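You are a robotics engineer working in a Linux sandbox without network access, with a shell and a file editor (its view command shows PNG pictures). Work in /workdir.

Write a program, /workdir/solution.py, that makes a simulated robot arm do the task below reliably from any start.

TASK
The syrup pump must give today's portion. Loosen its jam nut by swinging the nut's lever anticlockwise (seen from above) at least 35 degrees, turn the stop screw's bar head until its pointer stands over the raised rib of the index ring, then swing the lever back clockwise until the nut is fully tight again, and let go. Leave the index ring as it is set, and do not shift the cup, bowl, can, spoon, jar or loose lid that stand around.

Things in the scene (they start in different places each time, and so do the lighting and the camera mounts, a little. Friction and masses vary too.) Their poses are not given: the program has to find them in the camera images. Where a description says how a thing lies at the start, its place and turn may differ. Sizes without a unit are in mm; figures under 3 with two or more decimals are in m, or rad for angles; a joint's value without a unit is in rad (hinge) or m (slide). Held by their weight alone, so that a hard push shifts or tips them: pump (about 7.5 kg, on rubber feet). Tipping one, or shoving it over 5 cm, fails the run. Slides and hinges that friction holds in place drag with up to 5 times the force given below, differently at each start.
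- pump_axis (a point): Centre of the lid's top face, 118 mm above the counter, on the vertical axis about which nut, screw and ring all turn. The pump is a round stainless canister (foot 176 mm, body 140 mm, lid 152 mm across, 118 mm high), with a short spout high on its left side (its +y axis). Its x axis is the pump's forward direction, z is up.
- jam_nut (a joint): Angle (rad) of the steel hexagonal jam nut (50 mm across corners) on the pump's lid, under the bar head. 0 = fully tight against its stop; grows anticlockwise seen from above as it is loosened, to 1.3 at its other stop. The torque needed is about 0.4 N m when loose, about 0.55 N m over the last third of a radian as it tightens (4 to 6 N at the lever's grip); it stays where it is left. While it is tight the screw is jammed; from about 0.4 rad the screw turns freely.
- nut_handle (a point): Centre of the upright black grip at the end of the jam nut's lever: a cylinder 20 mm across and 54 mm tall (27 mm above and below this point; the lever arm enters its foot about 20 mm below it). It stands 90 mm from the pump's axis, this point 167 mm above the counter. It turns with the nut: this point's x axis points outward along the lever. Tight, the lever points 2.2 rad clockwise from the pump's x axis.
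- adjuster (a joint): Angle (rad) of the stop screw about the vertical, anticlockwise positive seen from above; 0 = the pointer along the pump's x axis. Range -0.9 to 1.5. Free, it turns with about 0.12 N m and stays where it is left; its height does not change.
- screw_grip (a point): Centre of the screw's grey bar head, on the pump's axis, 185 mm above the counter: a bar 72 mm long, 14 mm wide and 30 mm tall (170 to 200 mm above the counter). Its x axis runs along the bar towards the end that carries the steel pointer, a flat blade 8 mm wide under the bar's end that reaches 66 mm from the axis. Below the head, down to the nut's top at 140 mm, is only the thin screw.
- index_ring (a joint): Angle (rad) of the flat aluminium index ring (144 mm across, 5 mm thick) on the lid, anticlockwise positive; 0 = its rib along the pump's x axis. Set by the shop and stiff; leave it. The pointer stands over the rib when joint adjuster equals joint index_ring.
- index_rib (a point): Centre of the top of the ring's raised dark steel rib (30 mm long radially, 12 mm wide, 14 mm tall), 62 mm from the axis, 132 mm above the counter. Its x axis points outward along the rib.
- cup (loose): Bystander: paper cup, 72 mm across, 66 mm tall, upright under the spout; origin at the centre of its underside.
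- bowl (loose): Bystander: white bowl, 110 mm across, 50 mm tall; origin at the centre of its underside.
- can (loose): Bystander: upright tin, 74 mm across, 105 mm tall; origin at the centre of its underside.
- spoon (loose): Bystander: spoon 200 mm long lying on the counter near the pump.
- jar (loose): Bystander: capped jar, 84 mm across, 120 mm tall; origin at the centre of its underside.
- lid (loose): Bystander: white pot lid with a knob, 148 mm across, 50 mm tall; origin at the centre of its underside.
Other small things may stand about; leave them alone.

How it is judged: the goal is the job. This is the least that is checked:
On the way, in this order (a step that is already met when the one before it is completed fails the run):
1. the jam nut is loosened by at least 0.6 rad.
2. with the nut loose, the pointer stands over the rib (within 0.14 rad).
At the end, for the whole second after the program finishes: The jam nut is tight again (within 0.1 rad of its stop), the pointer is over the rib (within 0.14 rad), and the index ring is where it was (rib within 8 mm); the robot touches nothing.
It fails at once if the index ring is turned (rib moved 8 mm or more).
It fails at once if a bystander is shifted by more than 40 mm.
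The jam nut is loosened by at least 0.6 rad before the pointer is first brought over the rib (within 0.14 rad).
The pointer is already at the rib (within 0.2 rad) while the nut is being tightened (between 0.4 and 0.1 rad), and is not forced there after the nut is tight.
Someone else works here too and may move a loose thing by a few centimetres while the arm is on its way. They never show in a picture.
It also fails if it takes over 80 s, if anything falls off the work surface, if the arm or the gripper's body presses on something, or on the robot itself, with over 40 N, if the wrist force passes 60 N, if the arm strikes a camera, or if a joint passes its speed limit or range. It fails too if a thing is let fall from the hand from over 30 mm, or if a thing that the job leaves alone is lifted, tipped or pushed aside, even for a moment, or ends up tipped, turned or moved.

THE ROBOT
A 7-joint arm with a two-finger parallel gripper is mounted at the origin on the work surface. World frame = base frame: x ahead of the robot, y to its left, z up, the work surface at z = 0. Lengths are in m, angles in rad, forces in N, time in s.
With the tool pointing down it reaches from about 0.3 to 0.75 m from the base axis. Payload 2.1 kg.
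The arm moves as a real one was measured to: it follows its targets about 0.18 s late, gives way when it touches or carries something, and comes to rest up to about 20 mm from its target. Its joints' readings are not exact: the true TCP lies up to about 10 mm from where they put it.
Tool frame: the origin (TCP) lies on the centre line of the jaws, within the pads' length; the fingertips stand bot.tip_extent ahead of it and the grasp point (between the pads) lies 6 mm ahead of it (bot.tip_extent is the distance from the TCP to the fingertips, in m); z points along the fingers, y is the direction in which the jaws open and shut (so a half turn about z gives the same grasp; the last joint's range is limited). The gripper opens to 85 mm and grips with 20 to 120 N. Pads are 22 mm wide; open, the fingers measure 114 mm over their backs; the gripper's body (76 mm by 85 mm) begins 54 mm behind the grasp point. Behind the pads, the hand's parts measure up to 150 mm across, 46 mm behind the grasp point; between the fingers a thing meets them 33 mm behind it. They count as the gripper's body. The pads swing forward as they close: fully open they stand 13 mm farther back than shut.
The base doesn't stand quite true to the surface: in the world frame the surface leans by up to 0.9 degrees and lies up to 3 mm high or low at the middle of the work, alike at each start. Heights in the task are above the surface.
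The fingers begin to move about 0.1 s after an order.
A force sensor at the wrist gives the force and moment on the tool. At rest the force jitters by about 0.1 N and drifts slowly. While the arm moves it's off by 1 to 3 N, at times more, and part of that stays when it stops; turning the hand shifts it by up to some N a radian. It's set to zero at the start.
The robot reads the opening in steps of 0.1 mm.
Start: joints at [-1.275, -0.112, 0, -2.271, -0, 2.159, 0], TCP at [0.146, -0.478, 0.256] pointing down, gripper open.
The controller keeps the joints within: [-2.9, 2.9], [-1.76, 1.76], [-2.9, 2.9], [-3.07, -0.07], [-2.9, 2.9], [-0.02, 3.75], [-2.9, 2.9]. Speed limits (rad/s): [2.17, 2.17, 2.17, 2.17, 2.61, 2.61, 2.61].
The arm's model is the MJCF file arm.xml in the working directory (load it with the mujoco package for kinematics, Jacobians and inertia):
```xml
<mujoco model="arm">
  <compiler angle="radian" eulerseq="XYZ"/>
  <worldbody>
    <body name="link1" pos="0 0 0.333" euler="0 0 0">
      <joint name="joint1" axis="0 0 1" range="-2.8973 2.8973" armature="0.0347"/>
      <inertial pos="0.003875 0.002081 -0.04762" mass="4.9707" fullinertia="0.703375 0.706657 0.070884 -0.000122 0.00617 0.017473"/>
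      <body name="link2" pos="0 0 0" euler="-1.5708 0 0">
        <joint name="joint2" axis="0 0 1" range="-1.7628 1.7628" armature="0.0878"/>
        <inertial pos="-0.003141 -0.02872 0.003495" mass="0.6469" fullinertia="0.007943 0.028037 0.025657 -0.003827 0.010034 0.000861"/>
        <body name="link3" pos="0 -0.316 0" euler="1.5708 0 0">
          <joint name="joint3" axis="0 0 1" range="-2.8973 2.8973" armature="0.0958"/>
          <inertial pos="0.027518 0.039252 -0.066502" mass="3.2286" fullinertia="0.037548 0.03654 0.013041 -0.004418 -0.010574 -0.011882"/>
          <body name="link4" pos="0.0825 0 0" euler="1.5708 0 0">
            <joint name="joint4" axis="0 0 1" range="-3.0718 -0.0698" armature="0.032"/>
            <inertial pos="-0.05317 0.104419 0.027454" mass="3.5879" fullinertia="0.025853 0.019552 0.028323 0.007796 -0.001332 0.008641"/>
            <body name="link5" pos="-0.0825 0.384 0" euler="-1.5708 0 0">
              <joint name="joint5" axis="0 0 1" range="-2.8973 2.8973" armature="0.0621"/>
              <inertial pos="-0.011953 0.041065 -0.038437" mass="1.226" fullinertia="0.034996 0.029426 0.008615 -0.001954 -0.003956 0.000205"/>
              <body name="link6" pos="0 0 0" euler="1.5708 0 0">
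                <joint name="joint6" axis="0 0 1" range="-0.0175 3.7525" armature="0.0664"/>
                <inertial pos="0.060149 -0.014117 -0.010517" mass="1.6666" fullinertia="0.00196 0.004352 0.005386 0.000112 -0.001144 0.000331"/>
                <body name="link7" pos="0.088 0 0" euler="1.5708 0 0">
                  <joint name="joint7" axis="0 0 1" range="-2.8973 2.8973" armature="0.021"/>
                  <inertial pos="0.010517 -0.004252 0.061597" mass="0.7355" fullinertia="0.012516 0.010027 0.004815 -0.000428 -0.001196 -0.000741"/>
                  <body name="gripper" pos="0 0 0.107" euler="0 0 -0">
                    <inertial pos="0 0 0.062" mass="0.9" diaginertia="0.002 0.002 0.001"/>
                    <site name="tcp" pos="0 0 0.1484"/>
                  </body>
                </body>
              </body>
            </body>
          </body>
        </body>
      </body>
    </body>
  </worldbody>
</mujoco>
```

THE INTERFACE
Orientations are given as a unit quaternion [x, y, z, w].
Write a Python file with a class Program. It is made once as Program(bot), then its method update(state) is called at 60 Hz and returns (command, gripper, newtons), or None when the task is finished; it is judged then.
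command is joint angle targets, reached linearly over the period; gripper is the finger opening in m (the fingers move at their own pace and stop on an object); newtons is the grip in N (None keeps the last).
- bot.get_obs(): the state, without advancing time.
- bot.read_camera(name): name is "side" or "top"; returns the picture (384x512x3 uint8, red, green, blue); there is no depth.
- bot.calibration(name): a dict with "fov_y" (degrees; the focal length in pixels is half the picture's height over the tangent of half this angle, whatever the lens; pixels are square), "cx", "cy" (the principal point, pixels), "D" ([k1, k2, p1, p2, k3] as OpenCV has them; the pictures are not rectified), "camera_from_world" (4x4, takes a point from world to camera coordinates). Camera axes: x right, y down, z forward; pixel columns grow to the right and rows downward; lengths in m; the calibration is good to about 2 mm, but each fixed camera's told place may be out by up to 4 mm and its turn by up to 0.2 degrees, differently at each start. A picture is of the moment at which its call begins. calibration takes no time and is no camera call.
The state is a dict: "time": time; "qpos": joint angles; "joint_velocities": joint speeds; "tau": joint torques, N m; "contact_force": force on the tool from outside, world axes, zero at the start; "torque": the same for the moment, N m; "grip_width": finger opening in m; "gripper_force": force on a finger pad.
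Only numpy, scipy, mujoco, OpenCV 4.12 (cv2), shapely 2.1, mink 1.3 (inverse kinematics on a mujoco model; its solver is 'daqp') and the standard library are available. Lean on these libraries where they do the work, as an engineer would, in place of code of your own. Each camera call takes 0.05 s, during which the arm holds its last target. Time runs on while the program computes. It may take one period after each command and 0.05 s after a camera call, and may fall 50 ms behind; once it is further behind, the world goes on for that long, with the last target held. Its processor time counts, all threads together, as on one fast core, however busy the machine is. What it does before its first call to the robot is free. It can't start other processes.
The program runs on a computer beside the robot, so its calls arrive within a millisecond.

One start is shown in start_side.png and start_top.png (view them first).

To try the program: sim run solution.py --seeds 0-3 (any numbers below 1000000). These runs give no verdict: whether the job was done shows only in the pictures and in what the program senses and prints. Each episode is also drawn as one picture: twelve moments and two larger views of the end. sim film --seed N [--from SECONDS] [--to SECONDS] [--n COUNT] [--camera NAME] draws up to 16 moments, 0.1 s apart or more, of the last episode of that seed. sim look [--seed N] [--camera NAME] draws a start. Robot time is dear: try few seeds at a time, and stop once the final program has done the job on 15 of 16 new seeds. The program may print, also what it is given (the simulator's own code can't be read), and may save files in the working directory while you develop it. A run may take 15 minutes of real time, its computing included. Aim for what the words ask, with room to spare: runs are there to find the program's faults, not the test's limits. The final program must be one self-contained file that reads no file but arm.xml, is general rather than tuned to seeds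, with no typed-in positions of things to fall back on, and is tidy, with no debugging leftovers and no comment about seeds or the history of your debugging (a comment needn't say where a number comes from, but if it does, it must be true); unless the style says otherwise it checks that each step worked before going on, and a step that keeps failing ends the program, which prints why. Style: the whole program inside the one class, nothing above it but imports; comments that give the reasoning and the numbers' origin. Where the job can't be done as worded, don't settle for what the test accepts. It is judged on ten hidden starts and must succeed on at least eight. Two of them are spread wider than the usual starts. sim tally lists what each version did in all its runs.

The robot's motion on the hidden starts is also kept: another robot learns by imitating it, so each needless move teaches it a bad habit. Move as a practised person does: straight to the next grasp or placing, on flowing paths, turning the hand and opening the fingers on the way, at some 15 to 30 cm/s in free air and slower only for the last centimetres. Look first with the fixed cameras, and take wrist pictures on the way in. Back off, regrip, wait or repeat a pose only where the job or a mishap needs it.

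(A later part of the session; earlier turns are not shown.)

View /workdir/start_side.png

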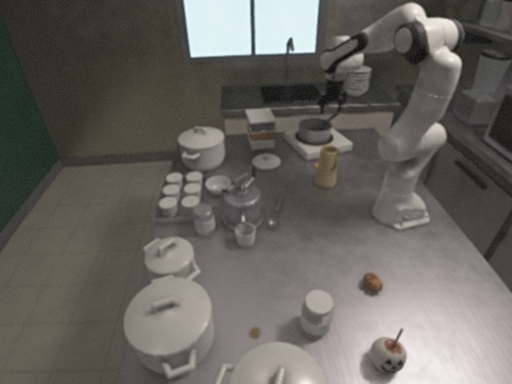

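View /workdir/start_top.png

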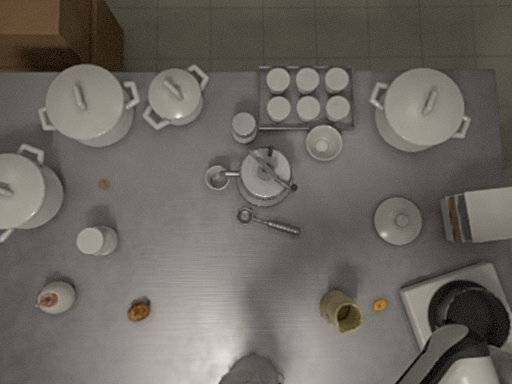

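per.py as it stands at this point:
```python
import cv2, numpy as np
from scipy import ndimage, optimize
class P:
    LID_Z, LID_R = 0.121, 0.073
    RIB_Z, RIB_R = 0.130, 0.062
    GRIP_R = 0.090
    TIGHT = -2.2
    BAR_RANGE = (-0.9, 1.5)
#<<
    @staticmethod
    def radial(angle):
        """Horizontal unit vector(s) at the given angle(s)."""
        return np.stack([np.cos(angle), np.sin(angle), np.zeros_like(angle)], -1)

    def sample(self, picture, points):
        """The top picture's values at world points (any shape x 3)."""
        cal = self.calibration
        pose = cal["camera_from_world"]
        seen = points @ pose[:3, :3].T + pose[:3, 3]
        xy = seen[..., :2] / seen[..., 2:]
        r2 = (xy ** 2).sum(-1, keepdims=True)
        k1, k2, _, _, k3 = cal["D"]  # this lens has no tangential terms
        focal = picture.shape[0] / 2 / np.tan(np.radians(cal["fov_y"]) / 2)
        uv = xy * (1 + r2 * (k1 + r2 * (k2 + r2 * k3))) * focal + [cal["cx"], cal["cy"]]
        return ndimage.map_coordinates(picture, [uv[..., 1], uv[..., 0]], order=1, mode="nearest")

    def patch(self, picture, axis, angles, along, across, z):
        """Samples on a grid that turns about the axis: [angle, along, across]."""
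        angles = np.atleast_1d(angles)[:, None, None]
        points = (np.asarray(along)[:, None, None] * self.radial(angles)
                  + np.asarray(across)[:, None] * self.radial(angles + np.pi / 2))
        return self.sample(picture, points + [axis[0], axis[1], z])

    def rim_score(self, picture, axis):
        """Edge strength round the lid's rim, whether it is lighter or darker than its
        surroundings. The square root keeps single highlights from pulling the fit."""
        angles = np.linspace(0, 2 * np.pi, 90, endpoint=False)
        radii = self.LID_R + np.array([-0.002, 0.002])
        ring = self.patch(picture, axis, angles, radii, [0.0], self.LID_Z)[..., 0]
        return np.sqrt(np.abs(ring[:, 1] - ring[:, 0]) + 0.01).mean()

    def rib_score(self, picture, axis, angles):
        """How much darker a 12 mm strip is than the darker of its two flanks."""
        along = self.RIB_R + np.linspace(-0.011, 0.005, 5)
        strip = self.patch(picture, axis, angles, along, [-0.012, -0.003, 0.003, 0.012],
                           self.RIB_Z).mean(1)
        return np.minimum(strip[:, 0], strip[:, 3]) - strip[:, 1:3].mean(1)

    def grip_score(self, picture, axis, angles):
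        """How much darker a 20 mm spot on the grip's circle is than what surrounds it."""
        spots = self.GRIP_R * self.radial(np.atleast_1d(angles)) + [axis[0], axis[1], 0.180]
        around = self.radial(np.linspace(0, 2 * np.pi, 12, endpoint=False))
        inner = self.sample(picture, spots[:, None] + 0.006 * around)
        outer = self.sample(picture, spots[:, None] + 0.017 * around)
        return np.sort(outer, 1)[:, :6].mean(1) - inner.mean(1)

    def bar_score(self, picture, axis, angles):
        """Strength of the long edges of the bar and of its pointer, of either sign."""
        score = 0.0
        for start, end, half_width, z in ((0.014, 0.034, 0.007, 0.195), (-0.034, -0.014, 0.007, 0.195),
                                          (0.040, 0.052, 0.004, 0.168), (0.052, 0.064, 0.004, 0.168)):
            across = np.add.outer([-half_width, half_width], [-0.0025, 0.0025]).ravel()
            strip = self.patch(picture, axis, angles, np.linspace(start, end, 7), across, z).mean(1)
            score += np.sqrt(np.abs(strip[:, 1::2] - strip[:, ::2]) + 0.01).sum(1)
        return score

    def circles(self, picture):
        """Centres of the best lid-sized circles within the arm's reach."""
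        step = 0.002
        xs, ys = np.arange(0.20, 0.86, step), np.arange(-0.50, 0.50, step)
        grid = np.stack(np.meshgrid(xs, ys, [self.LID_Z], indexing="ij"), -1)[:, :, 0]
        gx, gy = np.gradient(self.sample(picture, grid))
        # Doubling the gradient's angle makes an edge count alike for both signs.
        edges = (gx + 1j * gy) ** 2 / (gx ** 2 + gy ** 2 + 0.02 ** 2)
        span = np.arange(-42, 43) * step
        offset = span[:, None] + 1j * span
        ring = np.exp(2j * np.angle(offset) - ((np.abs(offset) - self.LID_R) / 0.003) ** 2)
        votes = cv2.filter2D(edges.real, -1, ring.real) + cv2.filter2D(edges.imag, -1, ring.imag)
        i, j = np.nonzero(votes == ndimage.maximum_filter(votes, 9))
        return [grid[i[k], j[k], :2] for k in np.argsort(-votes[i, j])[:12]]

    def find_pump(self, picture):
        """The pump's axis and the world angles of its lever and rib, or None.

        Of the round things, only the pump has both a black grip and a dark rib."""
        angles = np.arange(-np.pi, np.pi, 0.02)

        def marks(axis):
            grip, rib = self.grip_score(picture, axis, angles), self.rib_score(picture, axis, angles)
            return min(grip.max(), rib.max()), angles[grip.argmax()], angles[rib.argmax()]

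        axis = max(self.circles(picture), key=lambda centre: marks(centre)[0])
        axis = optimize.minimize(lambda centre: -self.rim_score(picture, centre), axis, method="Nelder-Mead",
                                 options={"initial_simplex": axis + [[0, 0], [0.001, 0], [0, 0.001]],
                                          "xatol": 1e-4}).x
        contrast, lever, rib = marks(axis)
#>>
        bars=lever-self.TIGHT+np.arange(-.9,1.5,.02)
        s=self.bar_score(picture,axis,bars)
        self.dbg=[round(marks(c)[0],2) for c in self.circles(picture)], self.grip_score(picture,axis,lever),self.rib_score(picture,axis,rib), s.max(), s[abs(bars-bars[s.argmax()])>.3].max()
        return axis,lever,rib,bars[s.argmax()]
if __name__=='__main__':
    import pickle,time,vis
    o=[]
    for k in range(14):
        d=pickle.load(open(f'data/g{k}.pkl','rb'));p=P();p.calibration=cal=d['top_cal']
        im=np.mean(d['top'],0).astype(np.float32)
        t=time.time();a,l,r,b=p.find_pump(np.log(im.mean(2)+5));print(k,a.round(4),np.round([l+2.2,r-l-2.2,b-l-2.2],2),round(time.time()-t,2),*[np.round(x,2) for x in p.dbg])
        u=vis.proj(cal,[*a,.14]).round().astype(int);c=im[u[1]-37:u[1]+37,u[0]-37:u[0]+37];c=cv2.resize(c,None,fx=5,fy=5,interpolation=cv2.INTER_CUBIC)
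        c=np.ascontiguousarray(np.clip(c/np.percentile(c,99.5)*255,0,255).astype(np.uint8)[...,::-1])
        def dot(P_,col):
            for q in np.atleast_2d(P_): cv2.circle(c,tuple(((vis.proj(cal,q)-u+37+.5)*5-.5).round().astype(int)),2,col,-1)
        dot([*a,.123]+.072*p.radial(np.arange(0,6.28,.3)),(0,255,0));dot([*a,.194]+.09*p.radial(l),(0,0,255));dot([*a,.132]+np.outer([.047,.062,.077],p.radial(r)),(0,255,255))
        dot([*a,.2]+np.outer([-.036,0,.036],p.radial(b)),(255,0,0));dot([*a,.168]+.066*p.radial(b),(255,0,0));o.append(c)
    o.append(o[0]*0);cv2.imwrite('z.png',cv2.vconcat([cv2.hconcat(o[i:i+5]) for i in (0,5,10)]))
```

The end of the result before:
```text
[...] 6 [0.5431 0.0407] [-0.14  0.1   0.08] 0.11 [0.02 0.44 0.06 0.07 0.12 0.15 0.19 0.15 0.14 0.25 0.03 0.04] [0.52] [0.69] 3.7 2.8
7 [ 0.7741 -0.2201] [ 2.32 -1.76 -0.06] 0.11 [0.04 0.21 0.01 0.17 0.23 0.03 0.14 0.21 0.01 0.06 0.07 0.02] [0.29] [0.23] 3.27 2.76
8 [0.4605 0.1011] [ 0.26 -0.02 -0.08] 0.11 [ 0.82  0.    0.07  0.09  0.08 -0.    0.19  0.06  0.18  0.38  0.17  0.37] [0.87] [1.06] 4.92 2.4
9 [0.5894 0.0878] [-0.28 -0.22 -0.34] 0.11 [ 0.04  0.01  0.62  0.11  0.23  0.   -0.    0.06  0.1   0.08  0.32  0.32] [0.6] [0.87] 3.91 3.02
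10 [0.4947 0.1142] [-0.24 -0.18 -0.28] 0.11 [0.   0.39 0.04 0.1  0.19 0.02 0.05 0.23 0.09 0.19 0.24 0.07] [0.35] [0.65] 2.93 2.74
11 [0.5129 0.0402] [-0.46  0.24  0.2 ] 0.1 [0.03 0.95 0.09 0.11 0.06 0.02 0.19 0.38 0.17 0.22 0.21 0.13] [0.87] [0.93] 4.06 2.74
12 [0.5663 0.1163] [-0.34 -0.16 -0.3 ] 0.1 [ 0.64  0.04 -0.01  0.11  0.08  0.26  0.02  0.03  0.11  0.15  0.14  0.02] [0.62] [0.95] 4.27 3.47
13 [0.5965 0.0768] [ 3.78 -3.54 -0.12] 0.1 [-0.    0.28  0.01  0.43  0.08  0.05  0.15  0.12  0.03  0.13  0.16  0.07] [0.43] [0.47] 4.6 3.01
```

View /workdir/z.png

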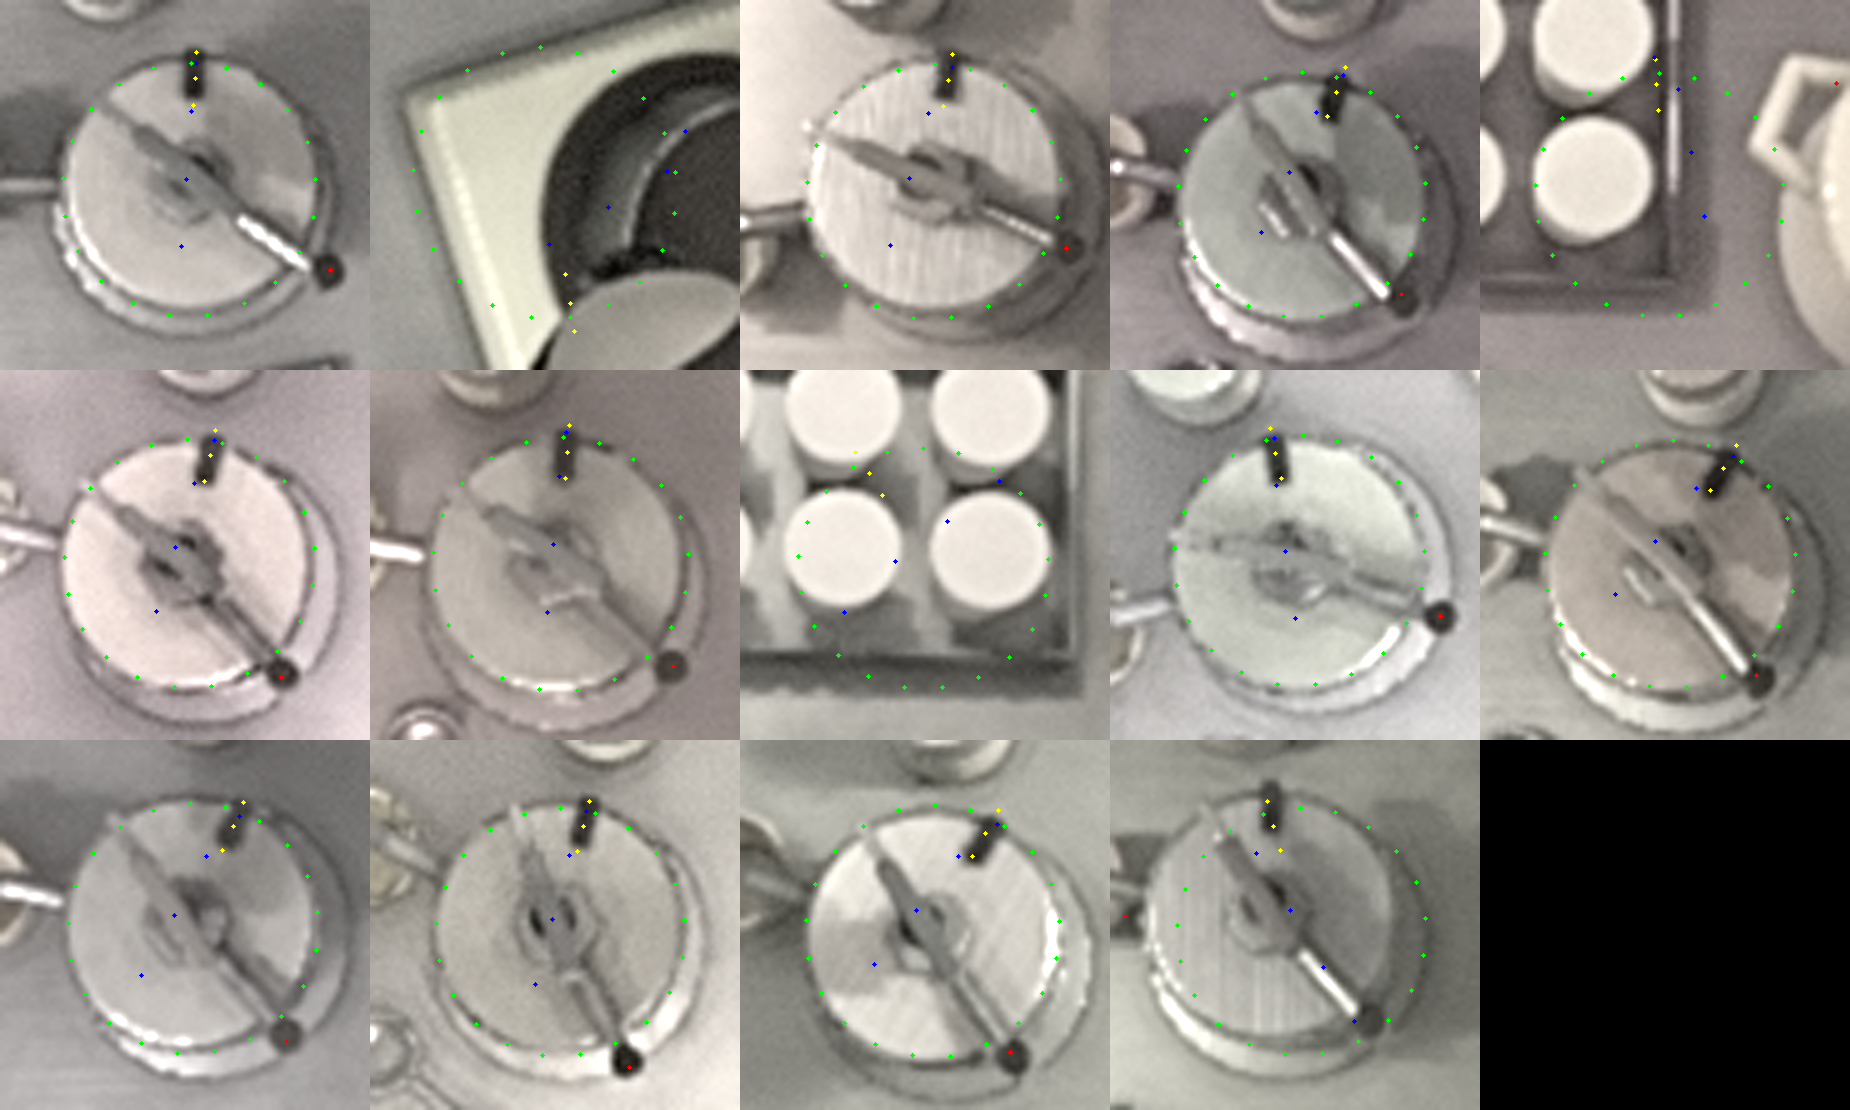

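```bash
cd /workdir; cat > per.py <<'E'
import cv2, numpy as np
from scipy import ndimage, optimize
class P:
    RING_Z, RING_R = 0.123, 0.072
    RIB_Z, RIB_R = 0.130, 0.062
    GRIP_R = 0.090
    TIGHT = -2.2
    BAR_RANGE = (-0.9, 1.5)
#<<
    @staticmethod
    def radial(angle):
        """Horizontal unit vector(s) at the given angle(s)."""
        return np.stack([np.cos(angle), np.sin(angle), np.zeros_like(angle)], -1)

    def photograph(self, camera, count):
        """Mean of some pictures as log brightness, so that contrasts don't depend on the light."""
        grey = np.mean([self.bot.read_camera(camera).mean(2) for _ in range(count)], 0)
        self.pictures[camera] = np.log(grey + 5.0)

    def sample(self, points, camera="top"):
        """The last picture's values at world points (any shape x 3)."""
        picture, cal = self.pictures[camera], self.bot.calibration(camera)
        pose = cal["camera_from_world"]
        seen = points @ pose[:3, :3].T + pose[:3, 3]
        xy = seen[..., :2] / seen[..., 2:]
        r2 = (xy ** 2).sum(-1, keepdims=True)
        k1, k2, _, _, k3 = cal["D"]  # both lenses' tangential terms are zero
        focal = picture.shape[0] / 2 / np.tan(np.radians(cal["fov_y"]) / 2)
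        uv = xy * (1 + r2 * (k1 + r2 * (k2 + r2 * k3))) * focal + [cal["cx"], cal["cy"]]
        return ndimage.map_coordinates(picture, [uv[..., 1], uv[..., 0]], order=1, mode="nearest")

    def patch(self, axis, angles, along, across, z):
        """Top-picture samples on a grid that turns about the axis: [angle, along, across]."""
        angles = np.atleast_1d(angles)[:, None, None]
        points = (np.asarray(along)[:, None, None] * self.radial(angles)
                  + np.asarray(across)[:, None] * self.radial(angles + np.pi / 2))
        return self.sample(points + [axis[0], axis[1], z])

    def rim_score(self, axis):
        """High where the ring's even face ends at its radius, be the rim lighter or darker.
        The square root keeps single highlights from pulling the fit."""
        radii = self.RING_R + np.array([-0.007, -0.0025, 0.0025])
        ring = self.patch(axis, np.arange(0, 2 * np.pi, 0.05), radii, [0.0], self.RING_Z)[..., 0]
        face, rim = np.sqrt(np.abs(np.diff(ring, axis=1)) + 0.01).mean(0)
        return rim - face

    def rib_score(self, axis, angles):
        """How much darker a 12 mm strip is than both its flanks and the ring inside it."""
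        along = self.RIB_R + np.array([-0.021, -0.011, -0.007, -0.003, 0.001, 0.005])
        grid = self.patch(axis, angles, along, [-0.012, -0.003, 0.003, 0.012], self.RIB_Z)
        strip = grid[:, 1:].mean(1)
        around = np.min([strip[:, 0], strip[:, 3], grid[:, 0, 1:3].mean(1)], 0)
        return around - strip[:, 1:3].mean(1)

    def grip_score(self, axis, angles):
        """How much darker the grip's place is than what lies round it, mean of both cameras.
        From above it is a spot, which a glint can grey; from the side an upright strip."""
        spots = self.GRIP_R * self.radial(np.atleast_1d(angles)) + [axis[0], axis[1], 0.180]
        around = self.radial(np.linspace(0, 2 * np.pi, 12, endpoint=False))
        inner = self.sample(spots[:, None] + 0.006 * around)
        outer = self.sample(spots[:, None] + 0.017 * around)
        top = np.sort(outer, 1)[:, :6].mean(1) - inner.mean(1)
        right = self.bot.calibration("side")["camera_from_world"][0, :3]
        grid = np.outer([-0.015, -0.005, 0.005], [0, 0, 1])[:, None] + np.outer([-0.02, -0.004, 0.004, 0.02], right)
        strip = self.sample(spots[:, None, None] + grid, "side").mean(1)
        side = np.minimum(strip[:, 0], strip[:, 3]) - strip[:, 1:3].mean(1)
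        return (top + side) / 2

    def bar_score(self, axis, angles):
        """Strength of the long edges, of either sign, of the bar's two ends and of its pointer."""
        score = 0.0
        for start, end, half_width, z in ((0.014, 0.034, 0.007, 0.195), (-0.034, -0.014, 0.007, 0.195),
                                          (0.040, 0.052, 0.004, 0.168), (0.052, 0.064, 0.004, 0.168)):
            across = np.add.outer([-half_width, half_width], [-0.0025, 0.0025]).ravel()
            strip = self.patch(axis, angles, np.linspace(start, end, 7), across, z).mean(1)
            score += np.sqrt(np.abs(strip[:, 1::2] - strip[:, ::2]) + 0.01).sum(1)
        return score

    def circles(self):
        """Centres of the best ring-sized circles within the arm's reach."""
        step = 0.002
        xs, ys = np.arange(0.20, 0.86, step), np.arange(-0.50, 0.50, step)
        grid = np.stack(np.meshgrid(xs, ys, [self.RING_Z], indexing="ij"), -1)[:, :, 0]
        gx, gy = np.gradient(self.sample(grid))
        # Squaring doubles the gradient's angle, so that edges of both signs vote alike.
        edges = (gx + 1j * gy) ** 2 / (gx ** 2 + gy ** 2 + 0.02 ** 2)
        span = np.arange(-42, 43) * step
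        offset = span[:, None] + 1j * span
        ring = np.exp(2j * np.angle(offset) - ((np.abs(offset) - self.RING_R - 0.001) / 0.003) ** 2)
        votes = cv2.filter2D(edges.real, -1, ring.real) + cv2.filter2D(edges.imag, -1, ring.imag)
        i, j = np.nonzero(votes == ndimage.maximum_filter(votes, 9))
        return [grid[i[k], j[k], :2] for k in np.argsort(-votes[i, j])[:8]]

    def fit_pump(self, axis):
        """Fit the rim near a guess, then seek grip and rib: (quality, axis, lever angle, rib angle).
        Of the round things only the pump has all three, so the quality is their geometric mean."""
        simplex = axis + np.array([[0, 0], [0.002, 0], [0, 0.002]])
        fit = optimize.minimize(lambda centre: -self.rim_score(centre), axis, method="Nelder-Mead",
                                options={"initial_simplex": simplex, "xatol": 2e-4, "fatol": 1e-3})
        angles = np.arange(-np.pi, np.pi, 0.01)
        grip, rib = self.grip_score(fit.x, angles), self.rib_score(fit.x, angles)
        quality = np.cbrt(np.prod(np.maximum([-fit.fun, grip.max(), rib.max()], 0)))
        return quality, fit.x, angles[grip.argmax()], angles[rib.argmax()]
#>>
    def find(self):
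        fits=[self.fit_pump(c) for c in self.circles()]
        q,axis,lever,rib=max(fits,key=lambda f:f[0])
        bars=lever-self.TIGHT+np.arange(-.9,1.5,.02);bars=bars[abs(bars-rib)>.3]
        s=self.bar_score(axis,bars)
        A=np.arange(-np.pi,np.pi,.02);g=self.grip_score(axis,A)
        self.dbg=[f[0] for f in fits], self.rim_score(axis),[g.max(),g[abs(A-lever)>.3].max()],self.rib_score(axis,rib), s.max(), s[abs(bars-bars[s.argmax()])>.3].max()
        return axis,lever,rib,bars[s.argmax()]
class Bot:
    def __init__(s,d): s.d=d;s.i=0
    def calibration(s,n): return s.d[n+'_cal']
    def read_camera(s,n): s.i+=1;return s.d[n][s.i%len(s.d[n])]
if __name__=='__main__':
    import pickle,time,vis
    o=[]
    for k in range(14):
        d=pickle.load(open(f'data/g{k}.pkl','rb'));p=P();p.bot=Bot(d);p.pictures={};cal=d['top_cal'];p.photograph('top',3);p.photograph('side',1)
        im=np.mean(d['top'],0).astype(np.float32)
        t=time.time();a,l,r,b=p.find();print(k,a.round(4),np.round([l+2.2,r-l-2.2,b-l-2.2],2),round(time.time()-t,2),*[np.round(x,2) for x in p.dbg])
        u=vis.proj(cal,[*a,.14]).round().astype(int);c=im[u[1]-37:u[1]+37,u[0]-37:u[0]+37];c=cv2.resize(c,None,fx=5,fy=5,interpolation=cv2.INTER_CUBIC)
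        c=np.ascontiguousarray(np.clip(c/np.percentile(c,99.5)*255,0,255).astype(np.uint8)[...,::-1])
        def dot(P_,col):
            for q in np.atleast_2d(P_): cv2.circle(c,tuple(((vis.proj(cal,q)-u+37+.5)*5-.5).round().astype(int)),2,col,-1)
        dot([*a,.123]+.072*p.radial(np.arange(0,6.28,.3)),(0,255,0));dot([*a,.194]+.09*p.radial(l),(0,0,255));dot([*a,.132]+np.outer([.047,.062,.077],p.radial(r)),(0,255,255))
        dot([*a,.2]+np.outer([-.036,0,.036],p.radial(b)),(255,0,0));dot([*a,.168]+.066*p.radial(b),(255,0,0));o.append(c)
    o.append(o[0]*0);cv2.imwrite('z.png',cv2.vconcat([cv2.hconcat(o[i:i+5]) for i in (0,5,10)]))
E
python per.py
```

View /workdir/z.png

```text
0 [ 0.4744 -0.0051] [ 0.07 -0.09  0.76] 0.09 [0.03 0.42 0.04 0.13 0.12 0.14 0.08 0.09] 0.16 [0.5  0.09] [0.89] 3.64 2.14
1 [0.5638 0.1367] [ 0.41 -0.    1.1 ] 0.09 [0.03 0.   0.26 0.1  0.09 0.15 0.19 0.17] 0.12 [0.45 0.15] [0.33] 2.76 2.53
2 [0.4883 0.1553] [ 0.23 -0.37  0.84] 0.09 [0.01 0.04 0.36 0.1  0.12 0.11 0.09 0.17] 0.17 [0.29 0.08] [0.92] 3.69 2.72
3 [0.5862 0.0783] [-0.2  -0.16  0.74] 0.09 [0.   0.06 0.35 0.05 0.16 0.14 0.09 0.04] 0.15 [0.29 0.11] [0.99] 3.51 3.0
4 [ 0.5122 -0.0203] [ 0.07 -0.04  0.88] 0.09 [0.07 0.06 0.32 0.14 0.06 0.05 0.15 0.04] 0.17 [0.24 0.06] [0.79] 3.0 2.37
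5 [0.5418 0.0792] [-0.22  0.04  1.2 ] 0.08 [0.03 0.4  0.1  0.17 0.1  0.1  0.15 0.15] 0.18 [0.38 0.08] [0.94] 3.46 2.77
6 [0.5407 0.0394] [-0.14  0.13  1.14] 0.09 [0.03 0.34 0.   0.14 0.1  0.09 0.1  0.13] 0.13 [0.46 0.03] [0.68] 3.06 2.02
7 [0.5002 0.0821] [-0.35  0.31  1.04] 0.09 [0.05 0.35 0.04 0.1  0.13 0.03 0.11 0.04] 0.19 [0.33 0.13] [0.65] 3.24 2.71
8 [0.4591 0.0998] [ 0.25 -0.    1.18] 0.09 [0.49 0.03 0.1  0.15 0.08 0.03 0.15 0.03] 0.17 [0.66 0.16] [1.05] 2.39 2.05
9 [0.5917 0.0861] [-0.31 -0.17 -0.48] 0.09 [0.03 0.05 0.3  0.08 0.03 0.09 0.02 0.13] 0.12 [0.48 0.03] [0.44] 3.23 3.04
10 [0.4932 0.113 ] [-0.18 -0.22  0.74] 0.09 [0.02 0.27 0.   0.1  0.01 0.04 0.11 0.1 ] 0.15 [0.19 0.03] [0.64] 2.71 2.14
11 [0.5134 0.0385] [-0.46  0.27  0.94] 0.08 [0.   0.44 0.17 0.11 0.03 0.03 0.12 0.11] 0.2 [0.49 0.11] [0.88] 2.47 2.23
12 [0.5663 0.1148] [-0.37 -0.12 -0.44] 0.08 [0.53 0.03 0.06 0.16 0.08 0.1  0.05 0.06] 0.2 [0.92 0.02] [0.8] 3.41 3.37
13 [0.6103 0.0965] [-0.26  0.19  0.72] 0.09 [0.   0.29 0.05 0.21 0.12 0.05 0.1  0.11] 0.18 [0.23 0.06] [0.59] 2.78 2.63
```

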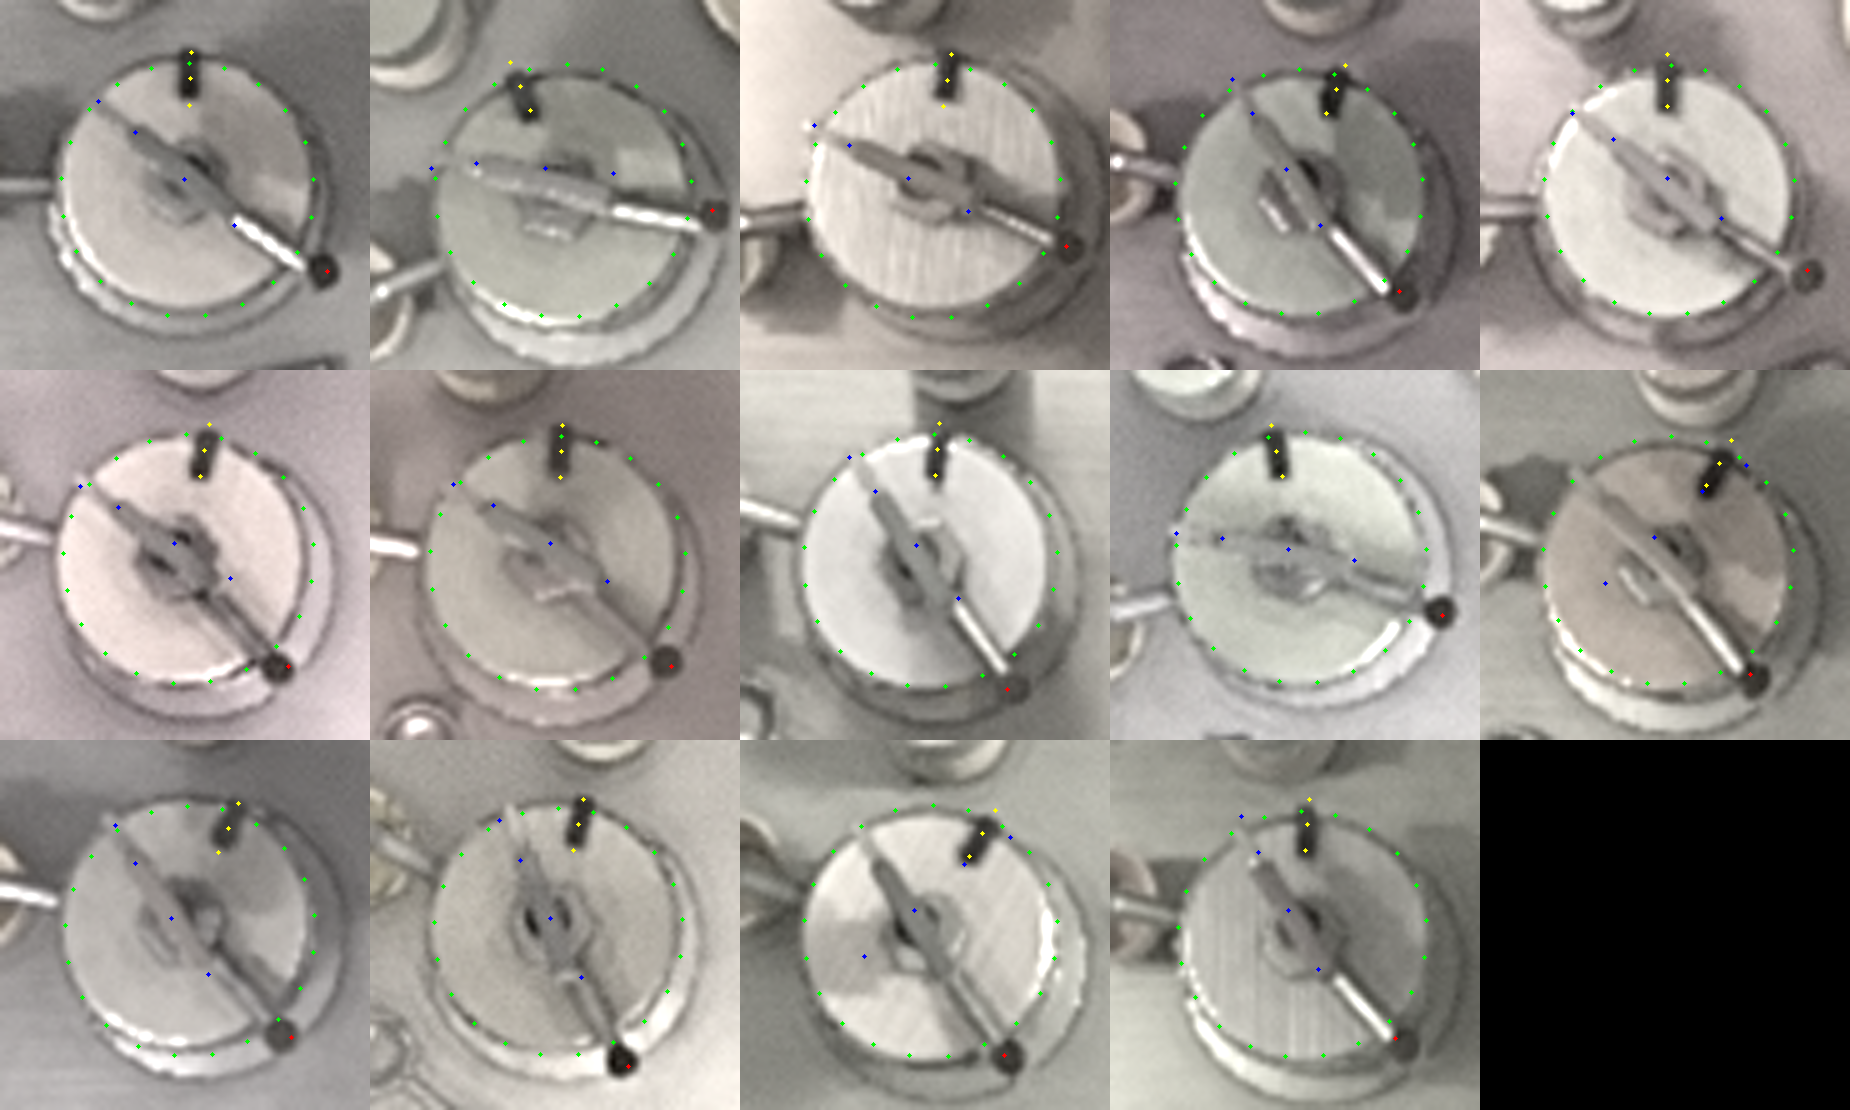

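```bash
cd /workdir; cat > pol.py <<'E'
from per import *
import pickle
o=[]
for k in range(14):
    d=pickle.load(open(f'data/g{k}.pkl','rb'));p=P();p.bot=Bot(d);p.pictures={};p.photograph('top',3);p.photograph('side',1)
    a,l,r,b=p.find()
    g=p.patch(a,np.arange(-np.pi,np.pi,.007),np.arange(.055,.095,.0003),[0.],.123)[...,0].T
    g=np.clip((g-np.median(g[:30]))*200+140,0,255).astype(np.uint8);g=cv2.cvtColor(g,cv2.COLOR_GRAY2BGR);g[57,::4]=(0,255,0);g[-2:]=0;o.append(g)
cv2.imwrite('z.png',cv2.hconcat([cv2.vconcat(o[:7]),cv2.vconcat(o[7:])]))
E
python pol.py
```

View /workdir/z.png

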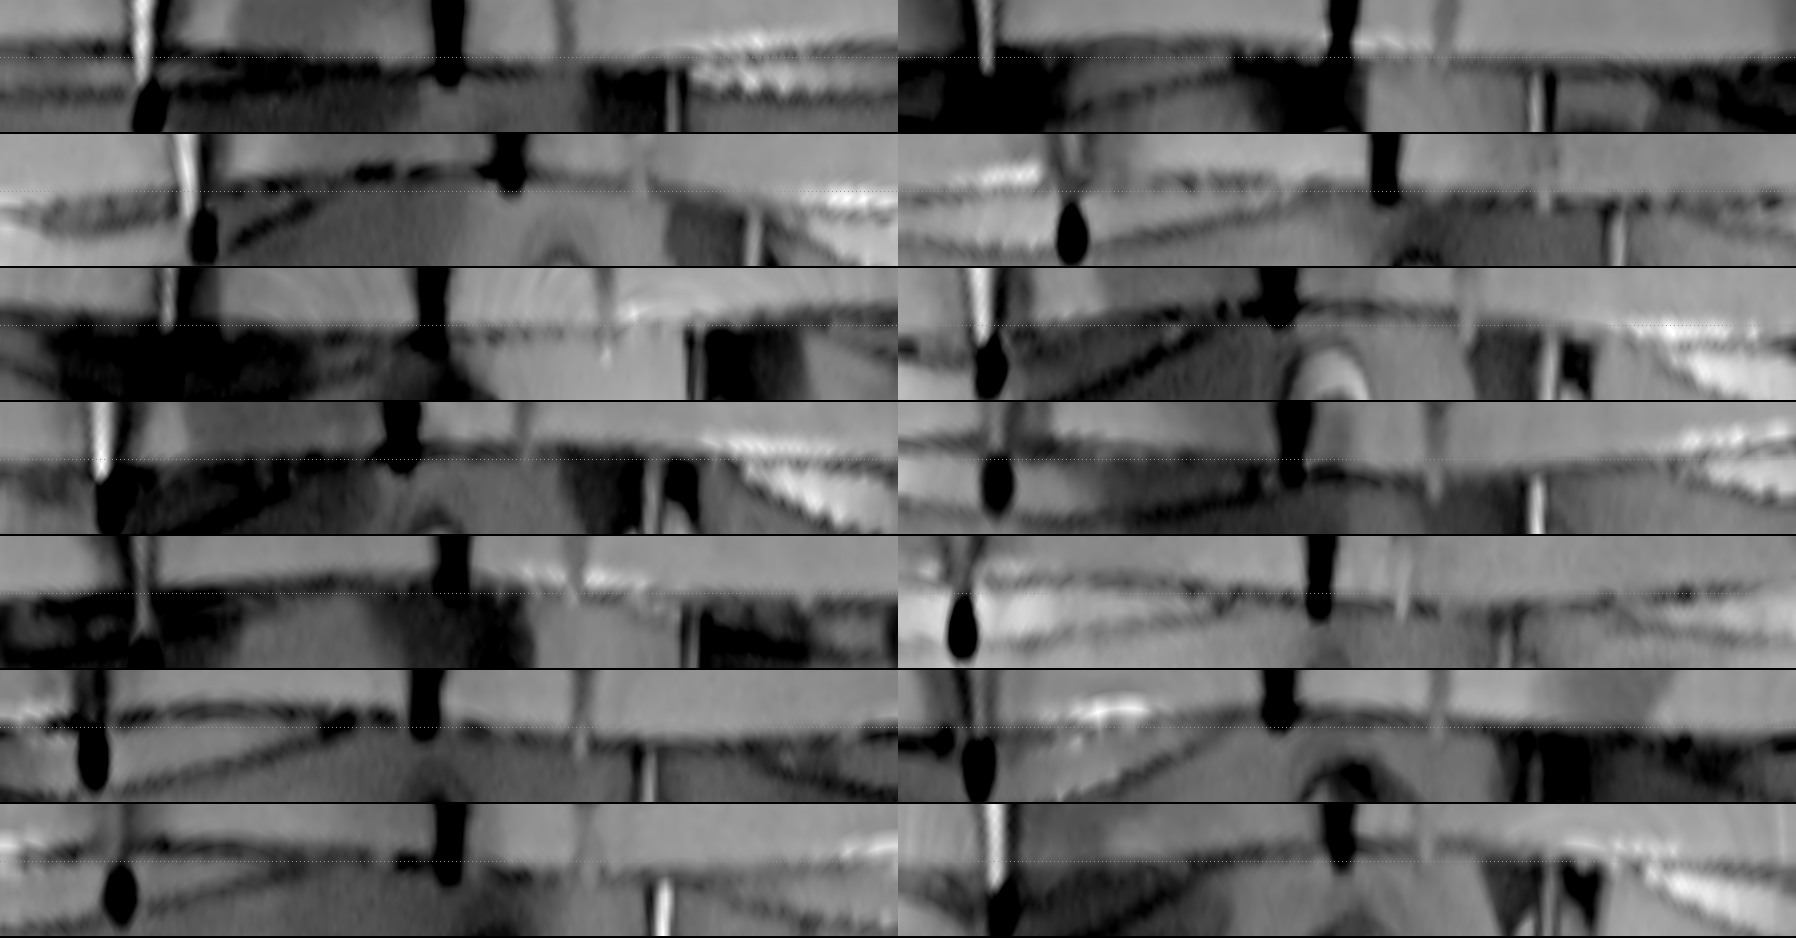

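```bash
cd /workdir; python - <<'E'
s=open('per.py').read()
a=s.index('    def rim_score');b=s.index('    def rib_score')
s=s[:a]+'''    def rim_score(self, axis):
        """High where an even face ends in the dark line of the ring's rounded edge, which in the
        pictures falls from 68 to 73 mm out. tanh keeps glints and shadows from pulling the fit."""
        radii = [0.063, 0.068, 0.073]
        ring = self.patch(axis, np.arange(0, 2 * np.pi, 0.05), radii, [0.0], self.RING_Z)[..., 0]
        face, rim = np.tanh(-np.diff(ring, axis=1) / 0.25).T
        return np.mean(rim - 0.5 * np.abs(face))

'''+s[b:]
s=s.replace("bars[abs(bars-rib)>.3]","bars[abs(bars-rib)>.4]")
s=s.replace("""        for start, end, half_width, z in ((0.014""","""        for start, end, half_width, z in ((0.014""")
open('per.py','w').write(s)
E
python per.py; cp z.png z2.png; python pol.py
```

View /workdir/z2.png

View /workdir/z.png

```text
0 [ 0.4775 -0.0039] [ 0.05 -0.09  0.82] 0.09 [0.   0.72 0.04 0.   0.15 0.09 0.   0.  ] 0.72 [0.54 0.08] [0.98] 3.49 1.94
1 [0.557  0.1376] [ 0.48 -0.13  0.72] 0.09 [0.   0.   0.56 0.08 0.11 0.14 0.27 0.  ] 0.58 [0.45 0.16] [0.66] 2.98 2.15
2 [0.4912 0.1549] [ 0.2  -0.34  0.94] 0.09 [0.   0.07 0.57 0.13 0.   0.   0.12 0.12] 0.65 [0.3  0.07] [0.98] 3.76 2.27
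3 [0.5834 0.0768] [-0.19 -0.13  0.7 ] 0.09 [0.   0.03 0.6  0.   0.19 0.12 0.16 0.02] 0.7 [0.3  0.11] [1.03] 3.58 2.05
4 [ 0.5094 -0.018 ] [ 0.11 -0.12  0.76] 0.1 [0.06 0.05 0.51 0.   0.08 0.   0.   0.07] 0.67 [0.22 0.04] [0.9] 3.52 2.06
5 [0.5404 0.0845] [-0.23 -0.03  1.1 ] 0.09 [0.   0.71 0.14 0.19 0.1  0.13 0.   0.11] 0.71 [0.51 0.06] [0.97] 3.39 2.06
6 [0.5412 0.0444] [-0.1   0.01  1.02] 0.09 [0.04 0.6  0.05 0.15 0.14 0.09 0.09 0.1 ] 0.57 [0.56 0.07] [0.7] 2.72 2.13
7 [0.4991 0.0856] [-0.33  0.23  0.94] 0.09 [0.   0.54 0.06 0.13 0.   0.   0.09 0.  ] 0.67 [0.33 0.11] [0.72] 3.36 1.83
8 [0.4575 0.1032] [ 0.29 -0.1   1.08] 0.1 [0.75 0.   0.1  0.17 0.11 0.   0.07 0.  ] 0.58 [0.67 0.18] [1.05] 2.5 1.88
9 [0.5858 0.088 ] [-0.26 -0.22  0.96] 0.09 [0.   0.04 0.67 0.   0.   0.06 0.   0.17] 0.59 [0.52 0.04] [0.98] 3.2 2.12
10 [0.4974 0.1161] [-0.22 -0.26  0.76] 0.09 [0.02 0.53 0.   0.14 0.   0.   0.   0.21] 0.65 [0.35 0.02] [0.65] 2.75 1.83
11 [0.5162 0.042 ] [-0.46  0.19  0.78] 0.09 [0.   0.7  0.18 0.16 0.03 0.   0.07 0.14] 0.46 [0.83 0.08] [0.9] 2.93 1.85
12 [0.5618 0.116 ] [-0.32 -0.14  0.9 ] 0.09 [0.87 0.   0.03 0.06 0.   0.14 0.   0.  ] 0.69 [0.9  0.03] [1.05] 4.2 2.1
13 [0.6061 0.0945] [-0.23  0.19  0.7 ] 0.09 [0.   0.52 0.07 0.13 0.12 0.04 0.13 0.13] 0.5 [0.34 0.04] [0.81] 3.14 1.96
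```

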